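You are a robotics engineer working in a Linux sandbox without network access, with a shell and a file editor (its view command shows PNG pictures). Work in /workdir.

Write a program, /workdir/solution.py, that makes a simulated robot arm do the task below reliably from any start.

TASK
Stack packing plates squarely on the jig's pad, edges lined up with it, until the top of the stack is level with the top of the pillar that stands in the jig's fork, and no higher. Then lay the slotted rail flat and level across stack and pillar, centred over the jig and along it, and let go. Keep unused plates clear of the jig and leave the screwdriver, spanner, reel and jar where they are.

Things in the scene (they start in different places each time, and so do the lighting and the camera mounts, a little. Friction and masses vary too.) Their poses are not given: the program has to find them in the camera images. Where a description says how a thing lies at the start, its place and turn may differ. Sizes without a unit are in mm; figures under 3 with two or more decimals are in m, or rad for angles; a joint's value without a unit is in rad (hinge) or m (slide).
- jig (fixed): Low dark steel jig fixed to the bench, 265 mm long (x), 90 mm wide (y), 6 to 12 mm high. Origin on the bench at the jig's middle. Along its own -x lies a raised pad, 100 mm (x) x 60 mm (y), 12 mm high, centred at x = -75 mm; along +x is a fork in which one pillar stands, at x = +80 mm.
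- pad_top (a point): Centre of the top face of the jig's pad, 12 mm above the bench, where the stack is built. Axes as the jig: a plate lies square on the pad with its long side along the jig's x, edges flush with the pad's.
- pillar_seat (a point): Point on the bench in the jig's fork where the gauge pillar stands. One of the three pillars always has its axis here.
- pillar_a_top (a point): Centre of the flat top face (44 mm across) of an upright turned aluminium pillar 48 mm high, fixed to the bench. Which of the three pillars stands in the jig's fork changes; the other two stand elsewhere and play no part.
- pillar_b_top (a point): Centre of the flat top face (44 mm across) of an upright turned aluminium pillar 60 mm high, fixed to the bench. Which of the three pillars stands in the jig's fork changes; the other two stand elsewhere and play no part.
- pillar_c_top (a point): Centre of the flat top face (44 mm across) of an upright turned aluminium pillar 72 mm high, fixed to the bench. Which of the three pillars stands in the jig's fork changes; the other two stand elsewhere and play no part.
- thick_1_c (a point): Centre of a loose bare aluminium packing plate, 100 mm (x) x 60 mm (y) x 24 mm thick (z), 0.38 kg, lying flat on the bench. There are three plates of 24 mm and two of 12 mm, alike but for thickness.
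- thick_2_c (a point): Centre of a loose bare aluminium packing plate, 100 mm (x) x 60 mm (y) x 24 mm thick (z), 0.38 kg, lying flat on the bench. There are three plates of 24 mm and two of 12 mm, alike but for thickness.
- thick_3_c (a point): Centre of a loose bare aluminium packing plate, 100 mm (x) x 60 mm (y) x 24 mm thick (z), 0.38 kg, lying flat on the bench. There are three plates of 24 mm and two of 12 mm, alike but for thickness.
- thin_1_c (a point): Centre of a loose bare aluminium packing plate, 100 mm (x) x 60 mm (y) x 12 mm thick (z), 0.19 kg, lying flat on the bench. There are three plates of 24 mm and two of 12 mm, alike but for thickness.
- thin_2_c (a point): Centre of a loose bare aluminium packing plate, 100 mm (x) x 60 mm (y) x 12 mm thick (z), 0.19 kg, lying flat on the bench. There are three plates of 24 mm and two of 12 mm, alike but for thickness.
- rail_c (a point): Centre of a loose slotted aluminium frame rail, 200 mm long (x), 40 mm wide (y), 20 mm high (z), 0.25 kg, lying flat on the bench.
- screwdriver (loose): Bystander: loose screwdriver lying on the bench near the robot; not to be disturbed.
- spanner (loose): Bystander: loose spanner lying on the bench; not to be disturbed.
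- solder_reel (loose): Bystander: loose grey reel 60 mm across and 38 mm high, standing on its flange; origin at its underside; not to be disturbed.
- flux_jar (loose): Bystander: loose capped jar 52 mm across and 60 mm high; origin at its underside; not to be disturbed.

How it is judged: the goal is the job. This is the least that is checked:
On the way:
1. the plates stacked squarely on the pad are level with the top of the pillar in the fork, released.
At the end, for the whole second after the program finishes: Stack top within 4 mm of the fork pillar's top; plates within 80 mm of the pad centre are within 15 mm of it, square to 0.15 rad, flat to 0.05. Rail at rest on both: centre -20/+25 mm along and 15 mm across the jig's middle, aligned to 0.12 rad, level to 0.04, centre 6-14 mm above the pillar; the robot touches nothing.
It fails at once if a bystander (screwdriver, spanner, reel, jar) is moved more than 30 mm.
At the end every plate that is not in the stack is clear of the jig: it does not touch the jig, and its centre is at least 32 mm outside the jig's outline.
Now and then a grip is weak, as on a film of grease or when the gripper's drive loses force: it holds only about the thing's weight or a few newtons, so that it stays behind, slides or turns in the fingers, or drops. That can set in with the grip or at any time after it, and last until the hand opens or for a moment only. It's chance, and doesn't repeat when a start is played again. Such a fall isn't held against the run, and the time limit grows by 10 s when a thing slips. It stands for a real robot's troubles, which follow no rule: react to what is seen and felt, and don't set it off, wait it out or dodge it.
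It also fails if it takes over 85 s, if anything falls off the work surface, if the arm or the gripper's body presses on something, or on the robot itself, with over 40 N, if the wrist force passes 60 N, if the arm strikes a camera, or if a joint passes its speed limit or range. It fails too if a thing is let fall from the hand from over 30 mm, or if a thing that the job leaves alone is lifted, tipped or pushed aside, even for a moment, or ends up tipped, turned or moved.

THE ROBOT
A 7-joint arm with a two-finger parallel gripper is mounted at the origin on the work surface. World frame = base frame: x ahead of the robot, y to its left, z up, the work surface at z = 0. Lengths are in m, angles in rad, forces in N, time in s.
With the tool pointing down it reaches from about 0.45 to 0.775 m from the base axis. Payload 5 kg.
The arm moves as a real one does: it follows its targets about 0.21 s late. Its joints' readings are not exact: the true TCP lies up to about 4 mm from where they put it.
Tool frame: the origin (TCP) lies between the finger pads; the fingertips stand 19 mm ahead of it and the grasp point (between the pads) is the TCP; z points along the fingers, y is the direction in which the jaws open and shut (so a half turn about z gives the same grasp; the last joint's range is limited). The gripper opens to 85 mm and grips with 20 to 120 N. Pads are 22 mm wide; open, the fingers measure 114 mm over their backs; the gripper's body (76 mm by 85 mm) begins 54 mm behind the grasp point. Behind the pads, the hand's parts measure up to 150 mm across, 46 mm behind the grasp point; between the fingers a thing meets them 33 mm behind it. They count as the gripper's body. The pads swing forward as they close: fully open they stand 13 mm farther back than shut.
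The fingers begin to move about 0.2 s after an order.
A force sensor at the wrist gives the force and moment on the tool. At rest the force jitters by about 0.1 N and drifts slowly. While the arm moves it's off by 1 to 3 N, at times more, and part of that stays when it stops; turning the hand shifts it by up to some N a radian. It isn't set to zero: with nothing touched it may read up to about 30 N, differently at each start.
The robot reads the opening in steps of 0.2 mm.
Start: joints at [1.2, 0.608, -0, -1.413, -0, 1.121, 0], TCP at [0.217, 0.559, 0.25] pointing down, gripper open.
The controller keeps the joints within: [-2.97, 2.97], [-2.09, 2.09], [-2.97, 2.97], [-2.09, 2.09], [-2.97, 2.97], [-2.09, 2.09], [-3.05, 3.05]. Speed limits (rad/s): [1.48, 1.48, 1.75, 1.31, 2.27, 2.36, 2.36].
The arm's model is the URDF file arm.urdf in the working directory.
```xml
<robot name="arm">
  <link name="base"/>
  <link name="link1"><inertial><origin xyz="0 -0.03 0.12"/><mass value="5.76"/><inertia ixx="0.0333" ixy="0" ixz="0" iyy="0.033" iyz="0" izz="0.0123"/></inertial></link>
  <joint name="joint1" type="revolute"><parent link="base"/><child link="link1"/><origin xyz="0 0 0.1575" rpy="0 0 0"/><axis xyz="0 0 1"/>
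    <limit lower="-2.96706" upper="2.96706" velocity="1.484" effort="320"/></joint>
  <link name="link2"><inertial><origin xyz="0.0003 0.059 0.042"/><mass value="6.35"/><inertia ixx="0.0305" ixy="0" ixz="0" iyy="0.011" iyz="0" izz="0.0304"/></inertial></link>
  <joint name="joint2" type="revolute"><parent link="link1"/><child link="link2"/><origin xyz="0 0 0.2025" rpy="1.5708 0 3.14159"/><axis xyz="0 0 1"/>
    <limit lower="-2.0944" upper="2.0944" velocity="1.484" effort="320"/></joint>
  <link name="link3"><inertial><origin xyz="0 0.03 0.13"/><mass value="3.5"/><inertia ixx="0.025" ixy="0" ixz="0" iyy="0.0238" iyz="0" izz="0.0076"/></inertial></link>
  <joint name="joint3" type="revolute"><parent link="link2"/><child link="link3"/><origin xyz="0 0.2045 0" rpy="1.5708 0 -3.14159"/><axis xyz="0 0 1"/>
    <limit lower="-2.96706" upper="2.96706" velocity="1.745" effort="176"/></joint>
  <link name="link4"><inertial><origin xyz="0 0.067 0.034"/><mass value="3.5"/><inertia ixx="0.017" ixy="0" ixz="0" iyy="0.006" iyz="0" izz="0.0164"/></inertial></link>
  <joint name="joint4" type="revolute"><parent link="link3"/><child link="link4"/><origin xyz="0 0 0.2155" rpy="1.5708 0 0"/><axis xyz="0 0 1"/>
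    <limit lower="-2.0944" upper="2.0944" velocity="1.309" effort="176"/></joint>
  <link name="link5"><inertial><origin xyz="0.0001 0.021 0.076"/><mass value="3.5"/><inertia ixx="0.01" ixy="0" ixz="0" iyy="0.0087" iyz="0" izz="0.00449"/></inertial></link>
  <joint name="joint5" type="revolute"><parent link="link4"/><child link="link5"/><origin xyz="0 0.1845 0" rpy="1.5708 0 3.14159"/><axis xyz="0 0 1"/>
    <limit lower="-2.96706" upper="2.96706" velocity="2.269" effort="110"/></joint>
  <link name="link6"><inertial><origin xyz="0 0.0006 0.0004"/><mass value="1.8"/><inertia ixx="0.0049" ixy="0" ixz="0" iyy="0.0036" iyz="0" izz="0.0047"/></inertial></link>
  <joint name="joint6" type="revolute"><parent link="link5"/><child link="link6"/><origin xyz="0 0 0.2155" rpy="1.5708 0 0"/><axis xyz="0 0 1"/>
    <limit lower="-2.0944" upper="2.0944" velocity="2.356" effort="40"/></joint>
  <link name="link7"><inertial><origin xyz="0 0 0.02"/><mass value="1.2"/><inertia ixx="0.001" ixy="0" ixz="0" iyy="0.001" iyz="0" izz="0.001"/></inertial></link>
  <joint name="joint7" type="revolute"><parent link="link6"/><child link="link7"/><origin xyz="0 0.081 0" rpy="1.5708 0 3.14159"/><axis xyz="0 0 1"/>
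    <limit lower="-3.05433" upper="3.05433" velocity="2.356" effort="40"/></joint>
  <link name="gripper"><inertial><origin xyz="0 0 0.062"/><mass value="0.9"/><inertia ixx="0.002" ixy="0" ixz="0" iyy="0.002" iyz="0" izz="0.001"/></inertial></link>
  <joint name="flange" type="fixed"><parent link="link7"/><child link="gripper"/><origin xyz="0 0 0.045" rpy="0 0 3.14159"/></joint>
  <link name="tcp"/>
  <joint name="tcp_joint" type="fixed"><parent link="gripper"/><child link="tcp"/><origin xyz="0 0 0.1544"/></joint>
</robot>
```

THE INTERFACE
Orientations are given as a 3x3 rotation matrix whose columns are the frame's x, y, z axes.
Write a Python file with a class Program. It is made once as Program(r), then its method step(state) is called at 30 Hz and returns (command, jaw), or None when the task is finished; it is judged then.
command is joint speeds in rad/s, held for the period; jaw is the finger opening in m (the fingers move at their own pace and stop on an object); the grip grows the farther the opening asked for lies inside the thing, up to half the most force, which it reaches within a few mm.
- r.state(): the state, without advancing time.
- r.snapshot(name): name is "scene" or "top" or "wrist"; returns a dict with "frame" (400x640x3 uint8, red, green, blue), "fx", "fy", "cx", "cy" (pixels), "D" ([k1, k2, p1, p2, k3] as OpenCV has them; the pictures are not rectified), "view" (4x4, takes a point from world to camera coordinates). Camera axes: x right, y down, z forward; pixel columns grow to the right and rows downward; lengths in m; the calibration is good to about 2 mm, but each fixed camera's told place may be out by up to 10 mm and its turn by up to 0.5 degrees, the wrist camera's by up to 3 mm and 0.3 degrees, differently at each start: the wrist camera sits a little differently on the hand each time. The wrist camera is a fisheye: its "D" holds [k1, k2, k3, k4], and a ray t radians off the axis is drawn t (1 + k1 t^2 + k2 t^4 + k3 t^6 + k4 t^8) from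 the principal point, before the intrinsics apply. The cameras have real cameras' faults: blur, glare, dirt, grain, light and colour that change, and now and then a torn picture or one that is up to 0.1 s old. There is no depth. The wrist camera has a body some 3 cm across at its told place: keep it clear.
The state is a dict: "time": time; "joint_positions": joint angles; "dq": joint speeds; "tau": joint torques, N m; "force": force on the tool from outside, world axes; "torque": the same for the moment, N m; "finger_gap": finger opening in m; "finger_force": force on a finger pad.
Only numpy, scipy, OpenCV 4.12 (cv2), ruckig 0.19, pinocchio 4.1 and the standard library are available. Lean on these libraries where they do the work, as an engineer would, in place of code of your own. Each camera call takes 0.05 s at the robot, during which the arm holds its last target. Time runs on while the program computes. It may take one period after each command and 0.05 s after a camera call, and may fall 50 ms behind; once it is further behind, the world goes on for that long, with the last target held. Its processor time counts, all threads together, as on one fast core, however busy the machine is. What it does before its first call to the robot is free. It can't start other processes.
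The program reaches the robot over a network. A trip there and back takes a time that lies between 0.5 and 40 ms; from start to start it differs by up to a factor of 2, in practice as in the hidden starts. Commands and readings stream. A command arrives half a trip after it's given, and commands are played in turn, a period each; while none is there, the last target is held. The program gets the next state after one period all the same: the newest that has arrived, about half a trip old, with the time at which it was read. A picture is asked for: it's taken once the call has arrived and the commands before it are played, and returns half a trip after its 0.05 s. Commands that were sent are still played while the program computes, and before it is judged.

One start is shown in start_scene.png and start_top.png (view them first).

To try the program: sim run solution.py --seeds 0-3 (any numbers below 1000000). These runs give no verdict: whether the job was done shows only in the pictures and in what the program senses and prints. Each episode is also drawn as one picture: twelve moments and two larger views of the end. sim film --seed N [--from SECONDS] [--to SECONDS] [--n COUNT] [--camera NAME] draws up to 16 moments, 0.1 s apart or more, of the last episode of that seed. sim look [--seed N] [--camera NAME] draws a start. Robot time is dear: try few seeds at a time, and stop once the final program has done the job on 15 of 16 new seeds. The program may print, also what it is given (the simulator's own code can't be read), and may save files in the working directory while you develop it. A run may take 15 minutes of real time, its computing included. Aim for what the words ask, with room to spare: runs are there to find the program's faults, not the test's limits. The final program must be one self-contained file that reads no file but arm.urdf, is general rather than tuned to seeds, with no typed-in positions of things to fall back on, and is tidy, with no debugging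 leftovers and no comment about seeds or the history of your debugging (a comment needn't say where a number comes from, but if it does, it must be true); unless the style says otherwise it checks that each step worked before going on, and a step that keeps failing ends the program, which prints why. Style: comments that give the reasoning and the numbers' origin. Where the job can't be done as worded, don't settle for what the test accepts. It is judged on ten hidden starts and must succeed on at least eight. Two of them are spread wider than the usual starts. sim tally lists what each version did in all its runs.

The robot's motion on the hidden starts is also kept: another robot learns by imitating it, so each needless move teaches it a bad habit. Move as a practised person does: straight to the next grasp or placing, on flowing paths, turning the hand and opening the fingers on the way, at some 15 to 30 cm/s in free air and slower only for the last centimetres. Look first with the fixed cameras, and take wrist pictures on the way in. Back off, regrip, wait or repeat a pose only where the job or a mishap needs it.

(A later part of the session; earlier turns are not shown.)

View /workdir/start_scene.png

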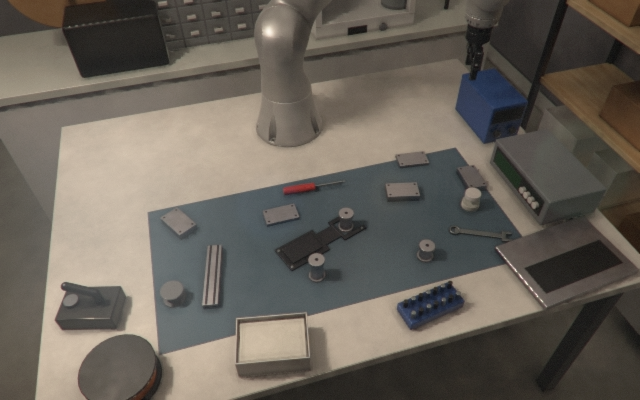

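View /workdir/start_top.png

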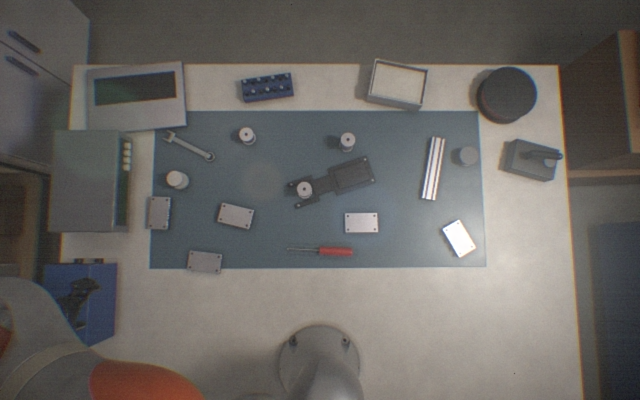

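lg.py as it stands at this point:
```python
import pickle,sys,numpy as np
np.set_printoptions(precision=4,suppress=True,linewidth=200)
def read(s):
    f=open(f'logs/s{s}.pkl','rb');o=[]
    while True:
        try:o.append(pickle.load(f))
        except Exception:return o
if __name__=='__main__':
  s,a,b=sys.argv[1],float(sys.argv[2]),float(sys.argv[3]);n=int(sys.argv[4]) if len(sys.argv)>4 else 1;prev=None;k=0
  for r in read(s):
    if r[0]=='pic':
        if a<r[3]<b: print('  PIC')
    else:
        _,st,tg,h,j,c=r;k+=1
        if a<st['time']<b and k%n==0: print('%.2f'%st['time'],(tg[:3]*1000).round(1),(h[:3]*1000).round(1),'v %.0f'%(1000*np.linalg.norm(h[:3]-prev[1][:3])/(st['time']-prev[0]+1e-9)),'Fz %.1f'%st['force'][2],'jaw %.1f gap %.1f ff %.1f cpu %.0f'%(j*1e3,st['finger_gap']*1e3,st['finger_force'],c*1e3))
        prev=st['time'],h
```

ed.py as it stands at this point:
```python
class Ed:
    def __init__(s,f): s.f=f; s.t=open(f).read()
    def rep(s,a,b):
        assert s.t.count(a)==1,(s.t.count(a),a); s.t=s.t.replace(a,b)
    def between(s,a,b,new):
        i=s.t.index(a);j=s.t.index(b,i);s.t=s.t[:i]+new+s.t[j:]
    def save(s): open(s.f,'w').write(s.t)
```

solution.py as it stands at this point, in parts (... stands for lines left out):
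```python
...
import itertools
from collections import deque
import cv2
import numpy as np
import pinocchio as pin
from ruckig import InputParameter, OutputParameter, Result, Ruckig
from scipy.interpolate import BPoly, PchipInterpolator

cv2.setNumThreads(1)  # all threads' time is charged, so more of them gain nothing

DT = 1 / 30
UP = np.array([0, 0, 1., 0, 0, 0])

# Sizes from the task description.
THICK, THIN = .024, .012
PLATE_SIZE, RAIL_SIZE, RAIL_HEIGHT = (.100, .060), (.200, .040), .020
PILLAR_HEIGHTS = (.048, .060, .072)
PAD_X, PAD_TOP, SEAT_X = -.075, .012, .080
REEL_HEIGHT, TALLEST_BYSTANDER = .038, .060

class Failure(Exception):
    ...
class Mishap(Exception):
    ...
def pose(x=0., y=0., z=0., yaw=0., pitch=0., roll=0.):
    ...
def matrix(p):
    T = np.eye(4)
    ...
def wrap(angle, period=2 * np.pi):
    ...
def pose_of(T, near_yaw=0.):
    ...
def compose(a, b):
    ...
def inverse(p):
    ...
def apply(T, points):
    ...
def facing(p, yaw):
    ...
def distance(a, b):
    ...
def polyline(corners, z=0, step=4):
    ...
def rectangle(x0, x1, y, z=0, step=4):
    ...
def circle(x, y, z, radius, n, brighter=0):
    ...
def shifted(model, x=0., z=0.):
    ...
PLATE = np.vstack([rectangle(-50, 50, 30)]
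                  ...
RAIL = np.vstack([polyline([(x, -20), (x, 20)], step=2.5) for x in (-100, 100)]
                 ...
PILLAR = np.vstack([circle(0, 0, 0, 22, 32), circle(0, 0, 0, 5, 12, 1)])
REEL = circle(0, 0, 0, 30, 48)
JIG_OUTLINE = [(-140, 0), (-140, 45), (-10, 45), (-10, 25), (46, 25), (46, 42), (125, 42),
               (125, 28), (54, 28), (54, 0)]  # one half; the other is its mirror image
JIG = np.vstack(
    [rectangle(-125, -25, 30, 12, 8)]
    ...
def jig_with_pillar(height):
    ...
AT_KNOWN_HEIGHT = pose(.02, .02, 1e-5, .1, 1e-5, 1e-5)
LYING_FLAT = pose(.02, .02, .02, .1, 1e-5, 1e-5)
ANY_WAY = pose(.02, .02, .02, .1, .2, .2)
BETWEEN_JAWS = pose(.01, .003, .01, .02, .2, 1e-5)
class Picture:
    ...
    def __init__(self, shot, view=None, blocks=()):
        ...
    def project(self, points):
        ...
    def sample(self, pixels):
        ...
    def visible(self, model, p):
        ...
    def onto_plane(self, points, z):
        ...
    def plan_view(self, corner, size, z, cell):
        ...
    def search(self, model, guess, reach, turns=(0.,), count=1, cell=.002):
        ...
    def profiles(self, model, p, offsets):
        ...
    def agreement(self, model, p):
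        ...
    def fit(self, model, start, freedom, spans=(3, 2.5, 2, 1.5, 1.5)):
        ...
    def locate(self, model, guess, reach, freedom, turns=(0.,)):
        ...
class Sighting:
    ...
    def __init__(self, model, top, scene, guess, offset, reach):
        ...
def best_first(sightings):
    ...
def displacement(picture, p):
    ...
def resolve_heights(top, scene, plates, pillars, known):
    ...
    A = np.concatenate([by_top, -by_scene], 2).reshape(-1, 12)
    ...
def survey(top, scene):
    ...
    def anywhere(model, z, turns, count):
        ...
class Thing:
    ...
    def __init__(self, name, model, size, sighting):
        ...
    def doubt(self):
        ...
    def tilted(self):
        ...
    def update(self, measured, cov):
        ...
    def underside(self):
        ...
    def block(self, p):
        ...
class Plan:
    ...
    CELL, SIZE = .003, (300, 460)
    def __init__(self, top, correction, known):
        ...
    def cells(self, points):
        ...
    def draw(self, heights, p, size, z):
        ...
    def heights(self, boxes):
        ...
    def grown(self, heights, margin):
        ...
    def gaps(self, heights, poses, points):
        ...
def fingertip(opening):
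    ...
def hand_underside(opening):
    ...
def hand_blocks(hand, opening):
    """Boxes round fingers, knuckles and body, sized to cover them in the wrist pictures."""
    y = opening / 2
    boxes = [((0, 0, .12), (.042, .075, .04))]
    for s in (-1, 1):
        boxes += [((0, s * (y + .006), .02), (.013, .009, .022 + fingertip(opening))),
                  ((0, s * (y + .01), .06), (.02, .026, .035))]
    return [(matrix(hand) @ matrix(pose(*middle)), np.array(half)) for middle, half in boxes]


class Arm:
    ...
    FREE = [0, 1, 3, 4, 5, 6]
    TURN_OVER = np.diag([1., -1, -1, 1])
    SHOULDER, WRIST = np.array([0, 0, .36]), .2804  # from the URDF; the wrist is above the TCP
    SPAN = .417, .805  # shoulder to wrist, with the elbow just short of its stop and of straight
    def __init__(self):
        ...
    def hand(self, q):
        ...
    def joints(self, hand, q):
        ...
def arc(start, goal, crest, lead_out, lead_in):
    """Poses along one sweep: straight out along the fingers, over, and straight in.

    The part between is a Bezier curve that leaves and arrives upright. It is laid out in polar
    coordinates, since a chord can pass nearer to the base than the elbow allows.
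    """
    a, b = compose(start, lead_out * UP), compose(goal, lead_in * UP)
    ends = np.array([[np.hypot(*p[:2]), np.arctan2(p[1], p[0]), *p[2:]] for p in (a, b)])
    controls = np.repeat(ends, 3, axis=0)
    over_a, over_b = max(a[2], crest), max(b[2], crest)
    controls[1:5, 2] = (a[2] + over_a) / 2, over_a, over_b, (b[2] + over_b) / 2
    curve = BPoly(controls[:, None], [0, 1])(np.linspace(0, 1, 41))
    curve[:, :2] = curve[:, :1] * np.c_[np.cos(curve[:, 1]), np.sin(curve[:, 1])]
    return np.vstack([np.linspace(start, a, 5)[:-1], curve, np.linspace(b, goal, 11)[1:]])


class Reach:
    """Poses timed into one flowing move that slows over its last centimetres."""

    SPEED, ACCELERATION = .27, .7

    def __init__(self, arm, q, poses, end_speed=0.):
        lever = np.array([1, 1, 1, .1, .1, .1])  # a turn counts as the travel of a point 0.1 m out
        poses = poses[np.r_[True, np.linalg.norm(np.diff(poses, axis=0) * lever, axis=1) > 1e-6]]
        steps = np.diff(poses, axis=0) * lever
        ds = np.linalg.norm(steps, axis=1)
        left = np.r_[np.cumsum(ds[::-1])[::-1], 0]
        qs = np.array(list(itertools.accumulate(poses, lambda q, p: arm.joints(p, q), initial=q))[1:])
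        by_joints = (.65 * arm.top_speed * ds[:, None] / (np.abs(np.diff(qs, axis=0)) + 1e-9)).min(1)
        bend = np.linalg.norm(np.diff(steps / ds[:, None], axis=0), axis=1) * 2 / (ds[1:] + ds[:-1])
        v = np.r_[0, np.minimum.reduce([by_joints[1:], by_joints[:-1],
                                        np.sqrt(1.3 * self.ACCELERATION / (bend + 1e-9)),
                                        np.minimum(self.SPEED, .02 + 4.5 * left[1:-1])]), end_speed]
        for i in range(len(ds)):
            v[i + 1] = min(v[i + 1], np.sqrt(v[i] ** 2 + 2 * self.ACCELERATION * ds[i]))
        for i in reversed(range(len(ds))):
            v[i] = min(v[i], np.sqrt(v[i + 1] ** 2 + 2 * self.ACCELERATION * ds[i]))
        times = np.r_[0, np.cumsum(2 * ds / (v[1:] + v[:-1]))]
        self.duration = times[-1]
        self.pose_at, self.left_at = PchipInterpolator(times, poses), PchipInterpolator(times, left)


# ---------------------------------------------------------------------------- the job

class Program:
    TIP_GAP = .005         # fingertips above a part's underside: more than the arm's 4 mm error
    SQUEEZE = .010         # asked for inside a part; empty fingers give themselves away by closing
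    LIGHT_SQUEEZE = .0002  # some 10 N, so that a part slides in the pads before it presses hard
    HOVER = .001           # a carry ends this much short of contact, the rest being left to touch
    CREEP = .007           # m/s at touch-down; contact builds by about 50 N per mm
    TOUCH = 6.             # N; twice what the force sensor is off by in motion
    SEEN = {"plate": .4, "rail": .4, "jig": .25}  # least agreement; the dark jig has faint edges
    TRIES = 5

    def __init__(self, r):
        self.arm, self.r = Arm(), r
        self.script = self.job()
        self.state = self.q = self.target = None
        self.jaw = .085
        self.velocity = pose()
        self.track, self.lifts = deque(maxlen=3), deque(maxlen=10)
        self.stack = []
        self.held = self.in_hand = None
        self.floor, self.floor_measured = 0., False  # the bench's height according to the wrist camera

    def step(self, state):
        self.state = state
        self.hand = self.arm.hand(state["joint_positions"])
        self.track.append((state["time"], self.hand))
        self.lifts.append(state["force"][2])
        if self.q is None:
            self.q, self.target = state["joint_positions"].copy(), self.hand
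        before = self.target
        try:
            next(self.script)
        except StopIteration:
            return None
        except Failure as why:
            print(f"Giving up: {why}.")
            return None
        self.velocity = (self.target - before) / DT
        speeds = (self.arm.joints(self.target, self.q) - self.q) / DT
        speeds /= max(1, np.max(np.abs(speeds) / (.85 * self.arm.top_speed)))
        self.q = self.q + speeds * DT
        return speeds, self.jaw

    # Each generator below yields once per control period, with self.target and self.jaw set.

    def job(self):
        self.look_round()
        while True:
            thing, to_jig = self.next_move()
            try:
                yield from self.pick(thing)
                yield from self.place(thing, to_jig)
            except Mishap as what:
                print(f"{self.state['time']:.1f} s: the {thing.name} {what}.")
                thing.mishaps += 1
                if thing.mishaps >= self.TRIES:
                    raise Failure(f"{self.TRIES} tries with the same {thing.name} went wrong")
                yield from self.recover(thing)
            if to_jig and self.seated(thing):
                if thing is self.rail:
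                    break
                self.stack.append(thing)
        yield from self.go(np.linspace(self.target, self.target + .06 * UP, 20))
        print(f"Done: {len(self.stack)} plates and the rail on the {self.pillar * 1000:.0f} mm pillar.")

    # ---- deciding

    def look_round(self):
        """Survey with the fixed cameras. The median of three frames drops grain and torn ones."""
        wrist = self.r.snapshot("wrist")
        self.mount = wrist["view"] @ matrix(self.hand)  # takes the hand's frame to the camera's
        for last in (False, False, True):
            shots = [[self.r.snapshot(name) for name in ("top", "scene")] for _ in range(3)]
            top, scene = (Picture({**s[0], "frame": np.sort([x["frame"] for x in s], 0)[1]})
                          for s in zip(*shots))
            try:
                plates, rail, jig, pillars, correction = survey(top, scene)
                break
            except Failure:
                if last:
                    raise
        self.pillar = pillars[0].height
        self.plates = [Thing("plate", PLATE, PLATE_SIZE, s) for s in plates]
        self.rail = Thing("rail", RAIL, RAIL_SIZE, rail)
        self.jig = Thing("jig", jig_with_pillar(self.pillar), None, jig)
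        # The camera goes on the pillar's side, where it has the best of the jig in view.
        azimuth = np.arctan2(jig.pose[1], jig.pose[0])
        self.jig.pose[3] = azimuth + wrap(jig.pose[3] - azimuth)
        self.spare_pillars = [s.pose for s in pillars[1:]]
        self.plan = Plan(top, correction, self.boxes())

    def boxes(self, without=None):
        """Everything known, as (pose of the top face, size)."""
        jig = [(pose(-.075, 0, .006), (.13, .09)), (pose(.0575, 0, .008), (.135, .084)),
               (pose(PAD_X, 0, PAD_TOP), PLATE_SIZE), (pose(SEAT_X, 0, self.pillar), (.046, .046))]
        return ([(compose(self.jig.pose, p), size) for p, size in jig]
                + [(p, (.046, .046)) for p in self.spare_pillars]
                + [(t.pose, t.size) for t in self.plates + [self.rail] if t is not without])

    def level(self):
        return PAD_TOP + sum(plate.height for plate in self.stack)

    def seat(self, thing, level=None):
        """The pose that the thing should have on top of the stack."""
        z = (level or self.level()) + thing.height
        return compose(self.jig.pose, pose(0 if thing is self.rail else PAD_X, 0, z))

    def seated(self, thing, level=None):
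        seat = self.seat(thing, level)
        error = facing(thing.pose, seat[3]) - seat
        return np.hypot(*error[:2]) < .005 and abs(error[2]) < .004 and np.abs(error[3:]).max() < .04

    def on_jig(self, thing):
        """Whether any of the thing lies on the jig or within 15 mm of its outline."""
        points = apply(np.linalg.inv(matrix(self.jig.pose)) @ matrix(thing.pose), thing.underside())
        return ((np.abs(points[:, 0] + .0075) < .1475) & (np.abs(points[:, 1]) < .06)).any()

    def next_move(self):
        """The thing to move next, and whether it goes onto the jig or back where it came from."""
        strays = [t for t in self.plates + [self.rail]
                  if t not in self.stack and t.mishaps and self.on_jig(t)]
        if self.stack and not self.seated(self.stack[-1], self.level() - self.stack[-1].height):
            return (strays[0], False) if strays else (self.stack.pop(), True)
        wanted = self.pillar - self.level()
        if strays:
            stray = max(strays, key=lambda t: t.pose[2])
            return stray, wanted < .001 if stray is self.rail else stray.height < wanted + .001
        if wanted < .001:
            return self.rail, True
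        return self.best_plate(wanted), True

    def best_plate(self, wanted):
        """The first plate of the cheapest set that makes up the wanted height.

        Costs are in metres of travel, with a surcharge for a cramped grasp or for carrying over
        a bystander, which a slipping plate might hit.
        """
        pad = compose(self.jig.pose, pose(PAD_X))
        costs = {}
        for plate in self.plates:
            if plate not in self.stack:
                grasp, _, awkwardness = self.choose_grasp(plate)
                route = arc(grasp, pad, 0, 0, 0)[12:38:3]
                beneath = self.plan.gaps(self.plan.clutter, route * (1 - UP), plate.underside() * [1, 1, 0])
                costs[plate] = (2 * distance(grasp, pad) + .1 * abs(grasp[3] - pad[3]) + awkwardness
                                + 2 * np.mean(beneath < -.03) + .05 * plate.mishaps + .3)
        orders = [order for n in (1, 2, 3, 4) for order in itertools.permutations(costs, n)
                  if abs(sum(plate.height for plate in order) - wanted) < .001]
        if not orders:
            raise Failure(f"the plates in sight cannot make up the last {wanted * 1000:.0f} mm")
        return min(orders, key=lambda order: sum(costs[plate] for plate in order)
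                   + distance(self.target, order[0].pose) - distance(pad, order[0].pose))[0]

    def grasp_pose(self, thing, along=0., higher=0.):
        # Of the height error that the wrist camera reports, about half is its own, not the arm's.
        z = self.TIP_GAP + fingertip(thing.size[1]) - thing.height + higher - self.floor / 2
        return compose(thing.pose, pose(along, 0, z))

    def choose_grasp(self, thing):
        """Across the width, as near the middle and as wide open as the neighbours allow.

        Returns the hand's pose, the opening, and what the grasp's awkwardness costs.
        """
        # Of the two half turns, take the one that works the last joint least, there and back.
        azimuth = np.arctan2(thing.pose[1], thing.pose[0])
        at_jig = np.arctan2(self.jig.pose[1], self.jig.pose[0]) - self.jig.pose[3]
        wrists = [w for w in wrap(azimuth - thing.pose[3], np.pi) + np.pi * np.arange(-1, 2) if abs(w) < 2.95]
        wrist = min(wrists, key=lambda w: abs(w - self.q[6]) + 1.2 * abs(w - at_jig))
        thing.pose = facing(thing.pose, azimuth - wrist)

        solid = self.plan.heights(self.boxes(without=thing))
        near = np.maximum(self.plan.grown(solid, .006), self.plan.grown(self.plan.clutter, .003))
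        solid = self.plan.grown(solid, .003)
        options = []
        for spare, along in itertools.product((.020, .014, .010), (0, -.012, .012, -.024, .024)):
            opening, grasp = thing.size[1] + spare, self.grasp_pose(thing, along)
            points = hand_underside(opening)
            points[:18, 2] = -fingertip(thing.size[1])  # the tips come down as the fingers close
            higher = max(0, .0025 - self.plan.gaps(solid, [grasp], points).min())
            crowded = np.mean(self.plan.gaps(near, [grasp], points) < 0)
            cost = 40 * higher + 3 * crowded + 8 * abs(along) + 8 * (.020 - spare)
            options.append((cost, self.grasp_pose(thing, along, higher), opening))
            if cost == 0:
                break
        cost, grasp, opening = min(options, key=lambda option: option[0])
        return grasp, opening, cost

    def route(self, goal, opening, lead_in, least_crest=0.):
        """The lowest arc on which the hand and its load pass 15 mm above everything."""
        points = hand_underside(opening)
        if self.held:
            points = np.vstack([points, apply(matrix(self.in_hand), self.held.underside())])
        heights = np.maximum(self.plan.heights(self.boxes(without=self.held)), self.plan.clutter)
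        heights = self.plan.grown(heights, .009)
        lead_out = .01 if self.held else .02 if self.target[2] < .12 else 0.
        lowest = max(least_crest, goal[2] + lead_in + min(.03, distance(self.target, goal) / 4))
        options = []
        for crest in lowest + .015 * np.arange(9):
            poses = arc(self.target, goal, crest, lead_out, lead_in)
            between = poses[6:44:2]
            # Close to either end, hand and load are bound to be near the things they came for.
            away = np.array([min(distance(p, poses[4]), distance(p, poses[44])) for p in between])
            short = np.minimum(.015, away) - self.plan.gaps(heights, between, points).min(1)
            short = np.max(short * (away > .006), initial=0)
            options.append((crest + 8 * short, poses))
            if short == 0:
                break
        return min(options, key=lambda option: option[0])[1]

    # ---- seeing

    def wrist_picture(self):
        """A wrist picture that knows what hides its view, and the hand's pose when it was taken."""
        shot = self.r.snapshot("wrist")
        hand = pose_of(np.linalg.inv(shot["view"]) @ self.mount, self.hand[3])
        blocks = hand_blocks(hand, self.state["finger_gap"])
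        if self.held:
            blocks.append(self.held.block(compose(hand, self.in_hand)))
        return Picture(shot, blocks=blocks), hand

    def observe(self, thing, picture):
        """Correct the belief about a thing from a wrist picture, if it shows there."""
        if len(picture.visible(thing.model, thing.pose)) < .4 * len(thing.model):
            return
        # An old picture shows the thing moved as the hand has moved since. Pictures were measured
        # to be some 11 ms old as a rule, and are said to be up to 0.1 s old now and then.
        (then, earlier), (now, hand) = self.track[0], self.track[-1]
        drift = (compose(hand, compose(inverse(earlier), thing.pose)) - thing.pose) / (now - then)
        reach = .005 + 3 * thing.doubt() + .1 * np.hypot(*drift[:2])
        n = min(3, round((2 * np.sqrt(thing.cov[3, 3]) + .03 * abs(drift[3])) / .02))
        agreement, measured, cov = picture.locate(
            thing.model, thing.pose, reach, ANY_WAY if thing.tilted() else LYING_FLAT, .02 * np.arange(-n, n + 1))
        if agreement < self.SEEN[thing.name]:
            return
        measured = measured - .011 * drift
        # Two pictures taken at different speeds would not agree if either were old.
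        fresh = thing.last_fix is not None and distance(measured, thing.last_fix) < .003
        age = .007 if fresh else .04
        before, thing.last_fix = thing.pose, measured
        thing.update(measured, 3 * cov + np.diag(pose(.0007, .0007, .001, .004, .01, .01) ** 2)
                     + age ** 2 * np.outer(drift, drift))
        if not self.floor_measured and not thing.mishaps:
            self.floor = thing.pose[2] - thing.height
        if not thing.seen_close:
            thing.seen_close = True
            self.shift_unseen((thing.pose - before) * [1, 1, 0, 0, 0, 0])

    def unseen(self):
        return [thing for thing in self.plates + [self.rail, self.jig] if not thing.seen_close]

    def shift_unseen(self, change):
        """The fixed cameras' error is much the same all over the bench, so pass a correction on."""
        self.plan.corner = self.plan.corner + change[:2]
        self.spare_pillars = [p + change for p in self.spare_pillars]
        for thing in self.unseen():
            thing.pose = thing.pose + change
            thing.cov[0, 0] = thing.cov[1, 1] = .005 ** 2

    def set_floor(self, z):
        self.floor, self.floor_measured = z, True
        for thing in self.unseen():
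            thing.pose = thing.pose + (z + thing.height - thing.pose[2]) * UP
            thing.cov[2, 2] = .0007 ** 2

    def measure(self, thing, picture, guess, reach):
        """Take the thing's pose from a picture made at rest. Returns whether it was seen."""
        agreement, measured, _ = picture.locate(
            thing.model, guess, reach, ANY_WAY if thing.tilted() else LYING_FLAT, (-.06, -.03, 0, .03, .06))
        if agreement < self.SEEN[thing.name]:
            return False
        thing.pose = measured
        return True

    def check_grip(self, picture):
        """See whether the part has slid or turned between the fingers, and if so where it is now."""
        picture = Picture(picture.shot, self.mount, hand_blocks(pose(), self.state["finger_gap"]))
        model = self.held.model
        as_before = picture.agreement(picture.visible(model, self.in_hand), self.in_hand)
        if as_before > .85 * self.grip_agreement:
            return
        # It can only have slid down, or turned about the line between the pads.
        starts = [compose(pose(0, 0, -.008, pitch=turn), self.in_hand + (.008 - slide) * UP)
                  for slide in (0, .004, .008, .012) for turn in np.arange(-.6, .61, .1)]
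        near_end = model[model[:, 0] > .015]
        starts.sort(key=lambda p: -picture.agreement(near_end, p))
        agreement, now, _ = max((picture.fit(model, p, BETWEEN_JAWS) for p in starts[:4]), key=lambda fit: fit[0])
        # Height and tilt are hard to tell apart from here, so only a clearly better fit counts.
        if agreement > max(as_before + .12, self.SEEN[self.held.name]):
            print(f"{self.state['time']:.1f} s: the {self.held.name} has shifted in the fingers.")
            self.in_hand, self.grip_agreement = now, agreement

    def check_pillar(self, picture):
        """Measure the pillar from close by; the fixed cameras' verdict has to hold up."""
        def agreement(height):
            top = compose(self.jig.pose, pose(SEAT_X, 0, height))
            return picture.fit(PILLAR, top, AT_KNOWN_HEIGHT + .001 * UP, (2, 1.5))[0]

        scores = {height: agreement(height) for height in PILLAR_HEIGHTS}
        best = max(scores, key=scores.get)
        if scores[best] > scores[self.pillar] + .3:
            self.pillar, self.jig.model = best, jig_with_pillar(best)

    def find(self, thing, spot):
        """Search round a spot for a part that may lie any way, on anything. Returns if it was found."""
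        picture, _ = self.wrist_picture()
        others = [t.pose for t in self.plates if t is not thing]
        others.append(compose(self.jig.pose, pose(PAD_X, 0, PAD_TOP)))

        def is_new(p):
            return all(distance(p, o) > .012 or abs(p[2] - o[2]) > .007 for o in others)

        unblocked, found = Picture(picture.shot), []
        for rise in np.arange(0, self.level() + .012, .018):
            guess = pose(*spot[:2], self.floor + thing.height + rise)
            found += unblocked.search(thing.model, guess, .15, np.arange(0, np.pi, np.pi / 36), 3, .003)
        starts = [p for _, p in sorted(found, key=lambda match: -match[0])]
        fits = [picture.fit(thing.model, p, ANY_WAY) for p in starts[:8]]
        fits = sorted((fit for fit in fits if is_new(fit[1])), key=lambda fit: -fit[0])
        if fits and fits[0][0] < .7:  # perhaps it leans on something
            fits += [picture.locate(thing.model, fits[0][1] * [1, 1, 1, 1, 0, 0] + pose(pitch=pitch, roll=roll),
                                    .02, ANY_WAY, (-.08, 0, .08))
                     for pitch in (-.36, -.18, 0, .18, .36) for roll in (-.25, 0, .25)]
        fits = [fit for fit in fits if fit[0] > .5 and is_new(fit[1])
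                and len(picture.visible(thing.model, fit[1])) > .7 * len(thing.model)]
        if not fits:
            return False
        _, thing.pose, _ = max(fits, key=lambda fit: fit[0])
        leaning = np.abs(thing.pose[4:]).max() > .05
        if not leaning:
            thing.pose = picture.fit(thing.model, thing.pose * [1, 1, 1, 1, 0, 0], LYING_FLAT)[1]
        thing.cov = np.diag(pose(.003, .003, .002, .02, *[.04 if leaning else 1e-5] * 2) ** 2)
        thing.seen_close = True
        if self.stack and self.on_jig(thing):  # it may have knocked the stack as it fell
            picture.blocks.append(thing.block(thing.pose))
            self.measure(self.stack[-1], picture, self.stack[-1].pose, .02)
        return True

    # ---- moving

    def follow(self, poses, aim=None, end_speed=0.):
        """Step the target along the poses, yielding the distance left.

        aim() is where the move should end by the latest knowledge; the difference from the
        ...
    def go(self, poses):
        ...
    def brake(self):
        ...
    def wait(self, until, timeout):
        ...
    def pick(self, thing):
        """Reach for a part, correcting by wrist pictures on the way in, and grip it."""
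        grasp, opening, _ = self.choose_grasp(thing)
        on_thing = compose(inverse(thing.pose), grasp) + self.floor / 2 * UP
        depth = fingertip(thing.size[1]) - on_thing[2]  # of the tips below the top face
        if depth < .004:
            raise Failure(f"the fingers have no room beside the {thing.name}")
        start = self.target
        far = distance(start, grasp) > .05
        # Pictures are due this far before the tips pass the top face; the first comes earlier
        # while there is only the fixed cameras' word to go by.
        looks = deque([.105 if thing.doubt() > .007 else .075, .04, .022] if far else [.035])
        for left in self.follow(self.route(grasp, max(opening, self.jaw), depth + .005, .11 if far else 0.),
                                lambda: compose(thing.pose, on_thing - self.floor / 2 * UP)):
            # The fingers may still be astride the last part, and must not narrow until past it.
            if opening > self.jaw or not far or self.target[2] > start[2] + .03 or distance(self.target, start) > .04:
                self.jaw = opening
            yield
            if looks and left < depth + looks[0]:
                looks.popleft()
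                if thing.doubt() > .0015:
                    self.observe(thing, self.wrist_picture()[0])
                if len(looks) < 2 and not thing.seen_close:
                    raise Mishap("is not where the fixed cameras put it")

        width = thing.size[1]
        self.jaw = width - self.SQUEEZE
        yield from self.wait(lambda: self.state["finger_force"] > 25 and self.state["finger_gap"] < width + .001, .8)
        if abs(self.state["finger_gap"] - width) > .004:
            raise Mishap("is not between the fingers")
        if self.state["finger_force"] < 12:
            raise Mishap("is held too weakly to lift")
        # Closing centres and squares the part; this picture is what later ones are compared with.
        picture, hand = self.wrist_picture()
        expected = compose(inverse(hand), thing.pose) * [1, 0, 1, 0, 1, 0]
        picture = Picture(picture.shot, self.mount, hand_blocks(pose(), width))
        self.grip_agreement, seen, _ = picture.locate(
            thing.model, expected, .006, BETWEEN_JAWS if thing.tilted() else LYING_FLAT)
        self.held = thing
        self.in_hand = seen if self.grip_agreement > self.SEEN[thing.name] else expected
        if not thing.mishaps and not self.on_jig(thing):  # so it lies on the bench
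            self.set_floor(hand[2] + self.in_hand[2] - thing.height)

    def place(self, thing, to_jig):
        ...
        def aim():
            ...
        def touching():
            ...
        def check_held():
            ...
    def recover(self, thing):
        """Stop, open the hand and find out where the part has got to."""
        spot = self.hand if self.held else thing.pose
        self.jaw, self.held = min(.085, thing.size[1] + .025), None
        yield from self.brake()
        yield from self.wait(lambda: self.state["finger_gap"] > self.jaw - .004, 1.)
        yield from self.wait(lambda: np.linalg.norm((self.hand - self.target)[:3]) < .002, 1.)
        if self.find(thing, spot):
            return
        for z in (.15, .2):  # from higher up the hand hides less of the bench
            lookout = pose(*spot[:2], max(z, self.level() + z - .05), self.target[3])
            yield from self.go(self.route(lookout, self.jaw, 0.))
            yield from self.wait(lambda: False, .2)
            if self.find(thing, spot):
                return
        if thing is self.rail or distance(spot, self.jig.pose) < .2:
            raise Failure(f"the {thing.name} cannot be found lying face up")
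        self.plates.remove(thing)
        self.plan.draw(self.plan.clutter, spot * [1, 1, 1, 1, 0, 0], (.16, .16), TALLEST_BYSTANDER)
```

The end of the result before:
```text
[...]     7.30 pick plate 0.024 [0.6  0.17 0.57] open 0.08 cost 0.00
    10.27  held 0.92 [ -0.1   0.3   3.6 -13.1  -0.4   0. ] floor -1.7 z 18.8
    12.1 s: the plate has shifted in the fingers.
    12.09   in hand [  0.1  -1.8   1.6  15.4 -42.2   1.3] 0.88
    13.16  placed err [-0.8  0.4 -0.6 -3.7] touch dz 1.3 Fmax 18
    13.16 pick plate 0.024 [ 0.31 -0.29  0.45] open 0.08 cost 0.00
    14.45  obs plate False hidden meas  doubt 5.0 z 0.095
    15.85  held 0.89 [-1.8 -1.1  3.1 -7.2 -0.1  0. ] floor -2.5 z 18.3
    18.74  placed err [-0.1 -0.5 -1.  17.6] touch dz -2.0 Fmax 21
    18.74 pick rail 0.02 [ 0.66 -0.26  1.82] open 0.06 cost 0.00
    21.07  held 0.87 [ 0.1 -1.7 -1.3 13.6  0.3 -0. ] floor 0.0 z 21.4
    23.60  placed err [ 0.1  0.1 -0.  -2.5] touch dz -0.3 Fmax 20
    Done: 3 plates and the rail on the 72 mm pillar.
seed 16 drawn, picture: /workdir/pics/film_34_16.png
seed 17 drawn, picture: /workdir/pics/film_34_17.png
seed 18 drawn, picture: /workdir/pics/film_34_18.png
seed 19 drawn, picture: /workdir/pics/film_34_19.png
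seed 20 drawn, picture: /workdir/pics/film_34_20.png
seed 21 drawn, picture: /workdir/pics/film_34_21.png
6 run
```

```bash
cd /workdir; cat > sh.py <<'E'
import sys,cv2,numpy as np
from lg import read
ims=[]
for a in sys.argv[1:]:
    s,t0,t1=a.split(':')
    for r in read(s):
        if r[0]=='pic' and r[1]=='wrist' and float(t0)<r[3]<float(t1):
            o=r[2]['frame'][:340,140:540,::-1].copy();cv2.putText(o,'%s %.2f'%(s,r[3]),(5,15),0,.5,(0,0,255),2);ims.append(o)
while len(ims)%4: ims.append(ims[0]*0)
cv2.imwrite('a.png',np.vstack([np.hstack(ims[i:i+4]) for i in range(0,len(ims),4)]))
E
python3 sh.py 20:9.7:14 20:34:34.5 21:10.2:12.2; python3 lg.py 21 10.3 12.3 2 | cut -c1-140
```

View /workdir/a.png

```text
10.39 [603.7 167.7  22. ] [604.1 167.8  19.1] v 0 Fz 13.0 jaw 50.0 gap 58.9 ff 66.0 cpu 0
10.46 [603.7 167.7  28.3] [604.  167.8  19.2] v 2 Fz 1.1 jaw 50.0 gap 58.9 ff 64.9 cpu 0
10.53 [603.7 167.5  37.6] [603.6 167.7  19.8] v 16 Fz -5.4 jaw 50.0 gap 58.9 ff 64.8 cpu 0
10.59 [603.8 165.9  49.9] [603.5 167.6  22.4] v 47 Fz -5.3 jaw 50.0 gap 58.9 ff 64.8 cpu 0
10.66 [604.  160.7  62.1] [603.5 167.5  27.4] v 85 Fz -5.1 jaw 50.0 gap 58.9 ff 64.8 cpu 0
10.72 [604.3 151.5  73. ] [603.6 167.   35. ] v 124 Fz -4.6 jaw 50.0 gap 58.9 ff 64.8 cpu 0
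10.79 [604.5 137.7  82.9] [603.7 165.1  44.6] v 152 Fz -3.4 jaw 50.0 gap 58.9 ff 64.8 cpu 0
10.86 [604.4 121.7  90.6] [604.1 160.8  55. ] v 176 Fz -4.6 jaw 50.0 gap 58.9 ff 64.8 cpu 0
10.93 [603.8 105.1  96.5] [604.4 153.1  65.5] v 201 Fz -3.5 jaw 50.0 gap 58.9 ff 64.8 cpu 0
10.99 [602.7  88.1 101.1] [604.7 142.3  75.1] v 223 Fz -2.9 jaw 50.0 gap 58.9 ff 64.8 cpu 0
11.06 [601.1  70.9 104.8] [604.7 128.9  83.4] v 240 Fz -3.8 jaw 50.0 gap 58.9 ff 64.8 cpu 0
11.12 [598.9  53.6 107.8] [604.3 114.   90.4] v 250 Fz -3.9 jaw 50.0 gap 58.9 ff 64.8 cpu 0
11.19 [596.3  36.3 110.1] [603.5  98.1  96.1] v 255 Fz -4.0 jaw 50.0 gap 58.9 ff 64.8 cpu 0
11.26 [593.1  19.1 111.9] [602.2  81.5 100.7] v 260 Fz -4.2 jaw 50.0 gap 58.9 ff 64.8 cpu 1
11.32 [589.4   1.9 113.2] [600.4  64.6 104.5] v 262 Fz -3.6 jaw 50.0 gap 58.9 ff 64.8 cpu 0
11.39 [585.1 -15.2 113.9] [598.1  47.5 107.4] v 262 Fz -3.6 jaw 50.0 gap 58.9 ff 64.8 cpu 0
11.46 [580.3 -32.1 114.2] [595.3  30.4 109.7] v 264 Fz -4.6 jaw 50.0 gap 58.9 ff 64.8 cpu 0
11.53 [575.  -48.9 114. ] [591.9  13.2 111.4] v 264 Fz -4.6 jaw 50.0 gap 58.9 ff 64.8 cpu 1
11.59 [569.2 -65.5 113.3] [588.   -3.9 112.6] v 263 Fz -3.3 jaw 50.0 gap 58.9 ff 64.8 cpu 0
11.66 [562.9 -81.9 111.9] [583.6 -20.9 113.2] v 264 Fz -5.4 jaw 50.0 gap 58.9 ff 64.8 cpu 0
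11.72 [556.1 -98.  109.9] [578.6 -37.8 113.3] v 264 Fz -4.1 jaw 50.0 gap 58.9 ff 64.8 cpu 0
11.79 [ 548.8 -113.8  107. ] [573.2 -54.5 112.9] v 263 Fz -2.3 jaw 50.0 gap 58.9 ff 64.8 cpu 1
11.86 [ 541.2 -129.1  102.9] [567.2 -71.  111.9] v 264 Fz -3.5 jaw 50.0 gap 58.9 ff 64.8 cpu 1
11.93 [ 533.4 -143.5   97.2] [560.8 -87.3 110.2] v 264 Fz -4.3 jaw 50.0 gap 58.9 ff 64.8 cpu 0
11.99 [ 526.9 -154.9   89.8] [ 553.8 -103.2  107.6] v 263 Fz -2.4 jaw 50.0 gap 58.9 ff 64.8 cpu 0
12.06 [ 522.5 -162.3   81.3] [ 546.6 -118.6  103.9] v 260 Fz -2.0 jaw 50.0 gap 58.9 ff 64.8 cpu 0
  PIC
12.19 [ 519.9 -165.8   72.2] [ 533.1 -144.4   92.9] v 227 Fz -5.6 jaw 50.0 gap 58.4 ff 73.4 cpu 0
12.26 [ 518.8 -166.6   64.6] [ 528.4 -152.4   87.7] v 144 Fz -3.0 jaw 50.0 gap 58.4 ff 73.3 cpu 0
```

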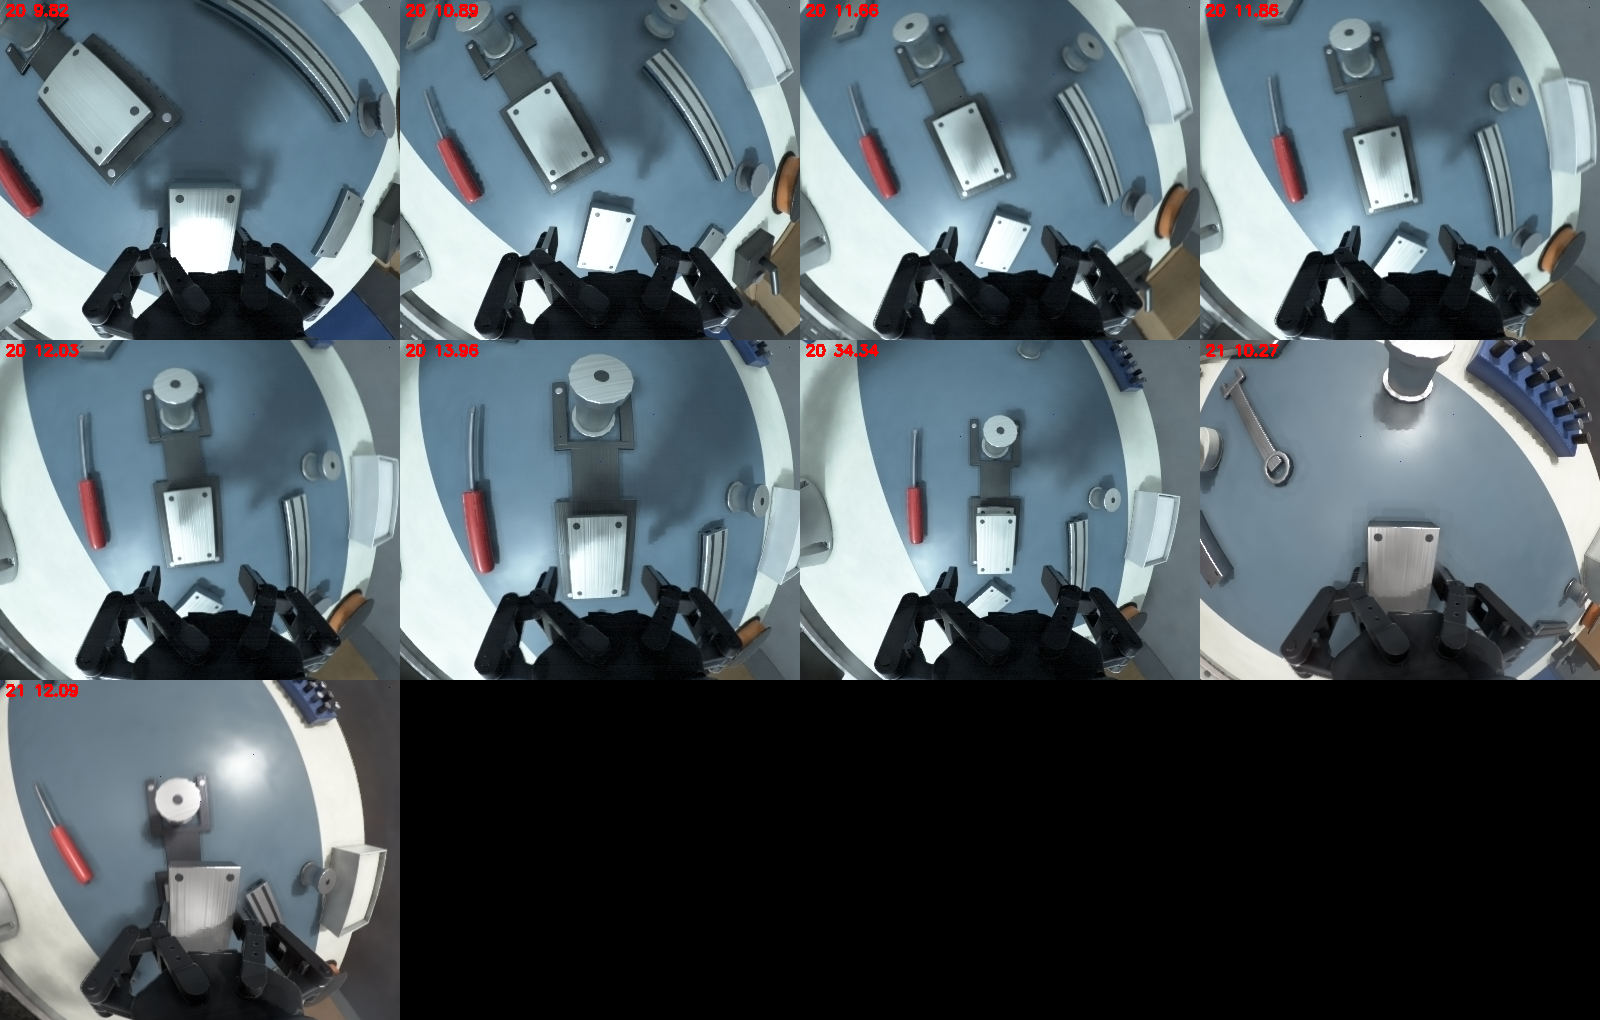

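```bash
cd /workdir; python3 - <<'E'
from ed import Ed
e=Ed('part2.py')
e.rep("boxes = [((0, 0, .12), (.042, .075, .04))]","boxes = [((0, 0, .121), (.038, .075, .04))]")
e.rep('SEEN = {"plate": .4, "rail": .4, "jig": .25}','SEEN = {"plate": .45, "rail": .45, "jig": .25}')
e.between("    def find(","    # ---- moving",'''    def find(self, thing, spot, least_agreement):
        """Search round a spot for a part that may lie any way, on anything. Returns if it was found."""
        picture, _ = self.wrist_picture()
        solid = self.plan.heights(self.boxes(without=thing))
        certainly_solid = -self.plan.grown(-solid, .006)
        maybe_solid = self.plan.grown(np.maximum(solid, self.plan.clutter), .006)
        lookalikes = [t.pose for t in self.plates if t is not thing]
        lookalikes.append(compose(self.jig.pose, pose(PAD_X, 0, PAD_TOP)))

        def is_lookalike(agreement, p):
            """Whether a plate that is known to lie in that line of sight explains the picture as well."""
            return any(distance(picture.onto_plane(p[:3], o[2]), o) < .025
                       and abs(wrap(p[3] - o[3], np.pi)) < .3
                       and (abs(p[2] - o[2]) < .006 and distance(p, o) < .012
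                            or picture.fit(PLATE, o, AT_KNOWN_HEIGHT, (1.5,))[0] > agreement)
                       for o in lookalikes)

        def is_possible(p):
            """It must be mostly in view, and neither hang in the air nor be sunk into anything."""
            lifted, bottom = [p - self.floor * UP], thing.underside()
            return (len(picture.visible(thing.model, p)) > .6 * len(thing.model)
                    and self.plan.gaps(certainly_solid, lifted, bottom).min() > -.009
                    and self.plan.gaps(maybe_solid, lifted, bottom).min() < .007)

        def settle(p):
            return picture.fit(thing.model, picture.fit(thing.model, p, ANY_WAY)[1], ANY_WAY)[:2]

        def best(fits):
            return sorted((fit for fit in fits if not is_lookalike(*fit)), key=lambda fit: -fit[0])

        starts, whole = [], Picture(picture.shot)
        for rise in np.arange(0, self.level() + .012, .018):
            guess = pose(*spot[:2], self.floor + thing.height + rise)
            matches = whole.search(thing.model, guess, .14, np.arange(0, np.pi, np.pi / 36), 4, .003)
            starts += [match for match in matches if not is_lookalike(*match)]
        starts.sort(key=lambda match: -match[0])
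        fits = best(settle(p) for _, p in starts[:6])
        if fits and not (fits[0][0] > .75 and is_possible(fits[0][1])):  # perhaps it leans on something
            tilts = [pose(pitch=pitch, roll=roll) for pitch in (-.4, -.2, 0, .2, .4) for roll in (-.3, 0, .3)]
            starts = [match for _, p in fits[:2] for tilt in tilts
                      for match in whole.search(thing.model, p * FLAT + tilt, .021, (-.08, 0, .08), cell=.003)]
            starts.sort(key=lambda match: -match[0])
            fits = best(fits + [settle(p) for _, p in starts[:5]])
        fits = [fit for fit in fits if fit[0] > least_agreement and is_possible(fit[1])]
        if not fits:
            return False
        agreement, thing.pose = fits[0]
        flat = picture.fit(thing.model, thing.pose * FLAT, LYING_FLAT)
        leaning = np.abs(thing.pose[4:]).max() > .05 and flat[0] < agreement - .02
        if not leaning:
            thing.pose = flat[1]
        thing.cov = np.diag(pose(.003, .003, .002, .02, *[.04 if leaning else 1e-5] * 2) ** 2)
        thing.seen_close, thing.last_fix = True, None
        if self.stack and self.on_jig(thing):  # it may have knocked the stack as it fell
            picture.blocks.append(thing.block(thing.pose))
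            self.measure(self.stack[-1], picture, self.stack[-1].pose, .02)
        return True

''')
e.rep("if len(looks) < 2 and not thing.seen_close:\n                    raise Mishap(\"is not where the fixed cameras put it\")","if len(looks) < 2 and thing.last_fix is None:\n                    raise Mishap(\"is not where it was thought to be\")")
e.rep("if thing.doubt() > .0015:\n                    self.observe(thing,","if thing.doubt() > .0015 or thing.last_fix is None:\n                    self.observe(thing,")
e.rep("        if self.find(thing, spot):\n            return\n        for z in (.15, .2):","        if self.find(thing, spot, .72):\n            return\n        for z, least_agreement in ((.14, .6), (.19, .5)):")
e.rep("            if self.find(thing, spot):","            if self.find(thing, spot, least_agreement):")
e.t=e.t.replace("* [1, 1, 1, 1, 0, 0]","* FLAT")
e.save()
e=Ed('part1.py');e.rep("UP = np.array([0, 0, 1., 0, 0, 0])\n","UP = np.array([0, 0, 1., 0, 0, 0])\nFLAT = np.array([1., 1, 1, 1, 0, 0])  # multiplies away a pose's tilt\n");e.save()
e=Ed('dev_tail.py');e.rep("def find(self, thing, spot):\n        ok = super().find(thing, spot);","def find(self, thing, spot, la):\n        t = time.process_time(); ok = super().find(thing, spot, la); self.log(' cpu %.2f' % (time.process_time() - t));");e.save()
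E
cat > replay.py <<'E'
import sys,os
os.system('cat part1.py part2.py > solution.py; cat solution.py dev_tail.py > dev.py')
import dev
from lg import read
dev.VERBOSE=len(sys.argv)>3
L=read(sys.argv[1]);S=[r for r in L if r[0]=='st'];Pi=[r for r in L if r[0]=='pic']
class R:
    used=set()
    def snapshot(s,n):
        i=min((i for i in range(len(Pi)) if Pi[i][1]==n and (i not in s.used or n=='wrist')),key=lambda i:abs(Pi[i][3]-now));s.used.add(i);return Pi[i][2]
P=dev.Program(R())
for r in S:
    now=r[1]['time']
    if now>float(sys.argv[2]) or P.step(r[1]) is None: break
os.remove(P.f.name)
E
OMP_NUM_THREADS=1 python3 replay.py 20 11.2 | tail -5;OMP_NUM_THREADS=1 python3 replay.py 1 5.3 | tail -4
```

```text
9.82  held 0.92 [-1.3 -1.3  4.  -4.   0.1  0. ] floor -1.1 z 18.9
10.4 s: the plate has slipped from the fingers.
10.99  cpu 0.08
10.99  find True [ 0.4105 -0.3169  0.024   0.5688  0.      0.    ] spot [ 0.4136 -0.3135  0.0415] hand [ 0.4336 -0.2746  0.0771  0.769 ]
10.99 pick plate 0.024 [ 0.41 -0.32  0.57] open 0.08 cost 0.00
4.6 s: the plate has slipped from the fingers.
5.03  cpu 0.06
5.03  find True [ 0.4518  0.2057  0.0223  2.9643 -0.      0.    ] spot [0.4529 0.2035 0.044 ] hand [0.4629 0.1704 0.0875 0.0257]
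5.03 pick plate 0.024 [ 0.45  0.21 -0.18] open 0.08 cost 0.00
```

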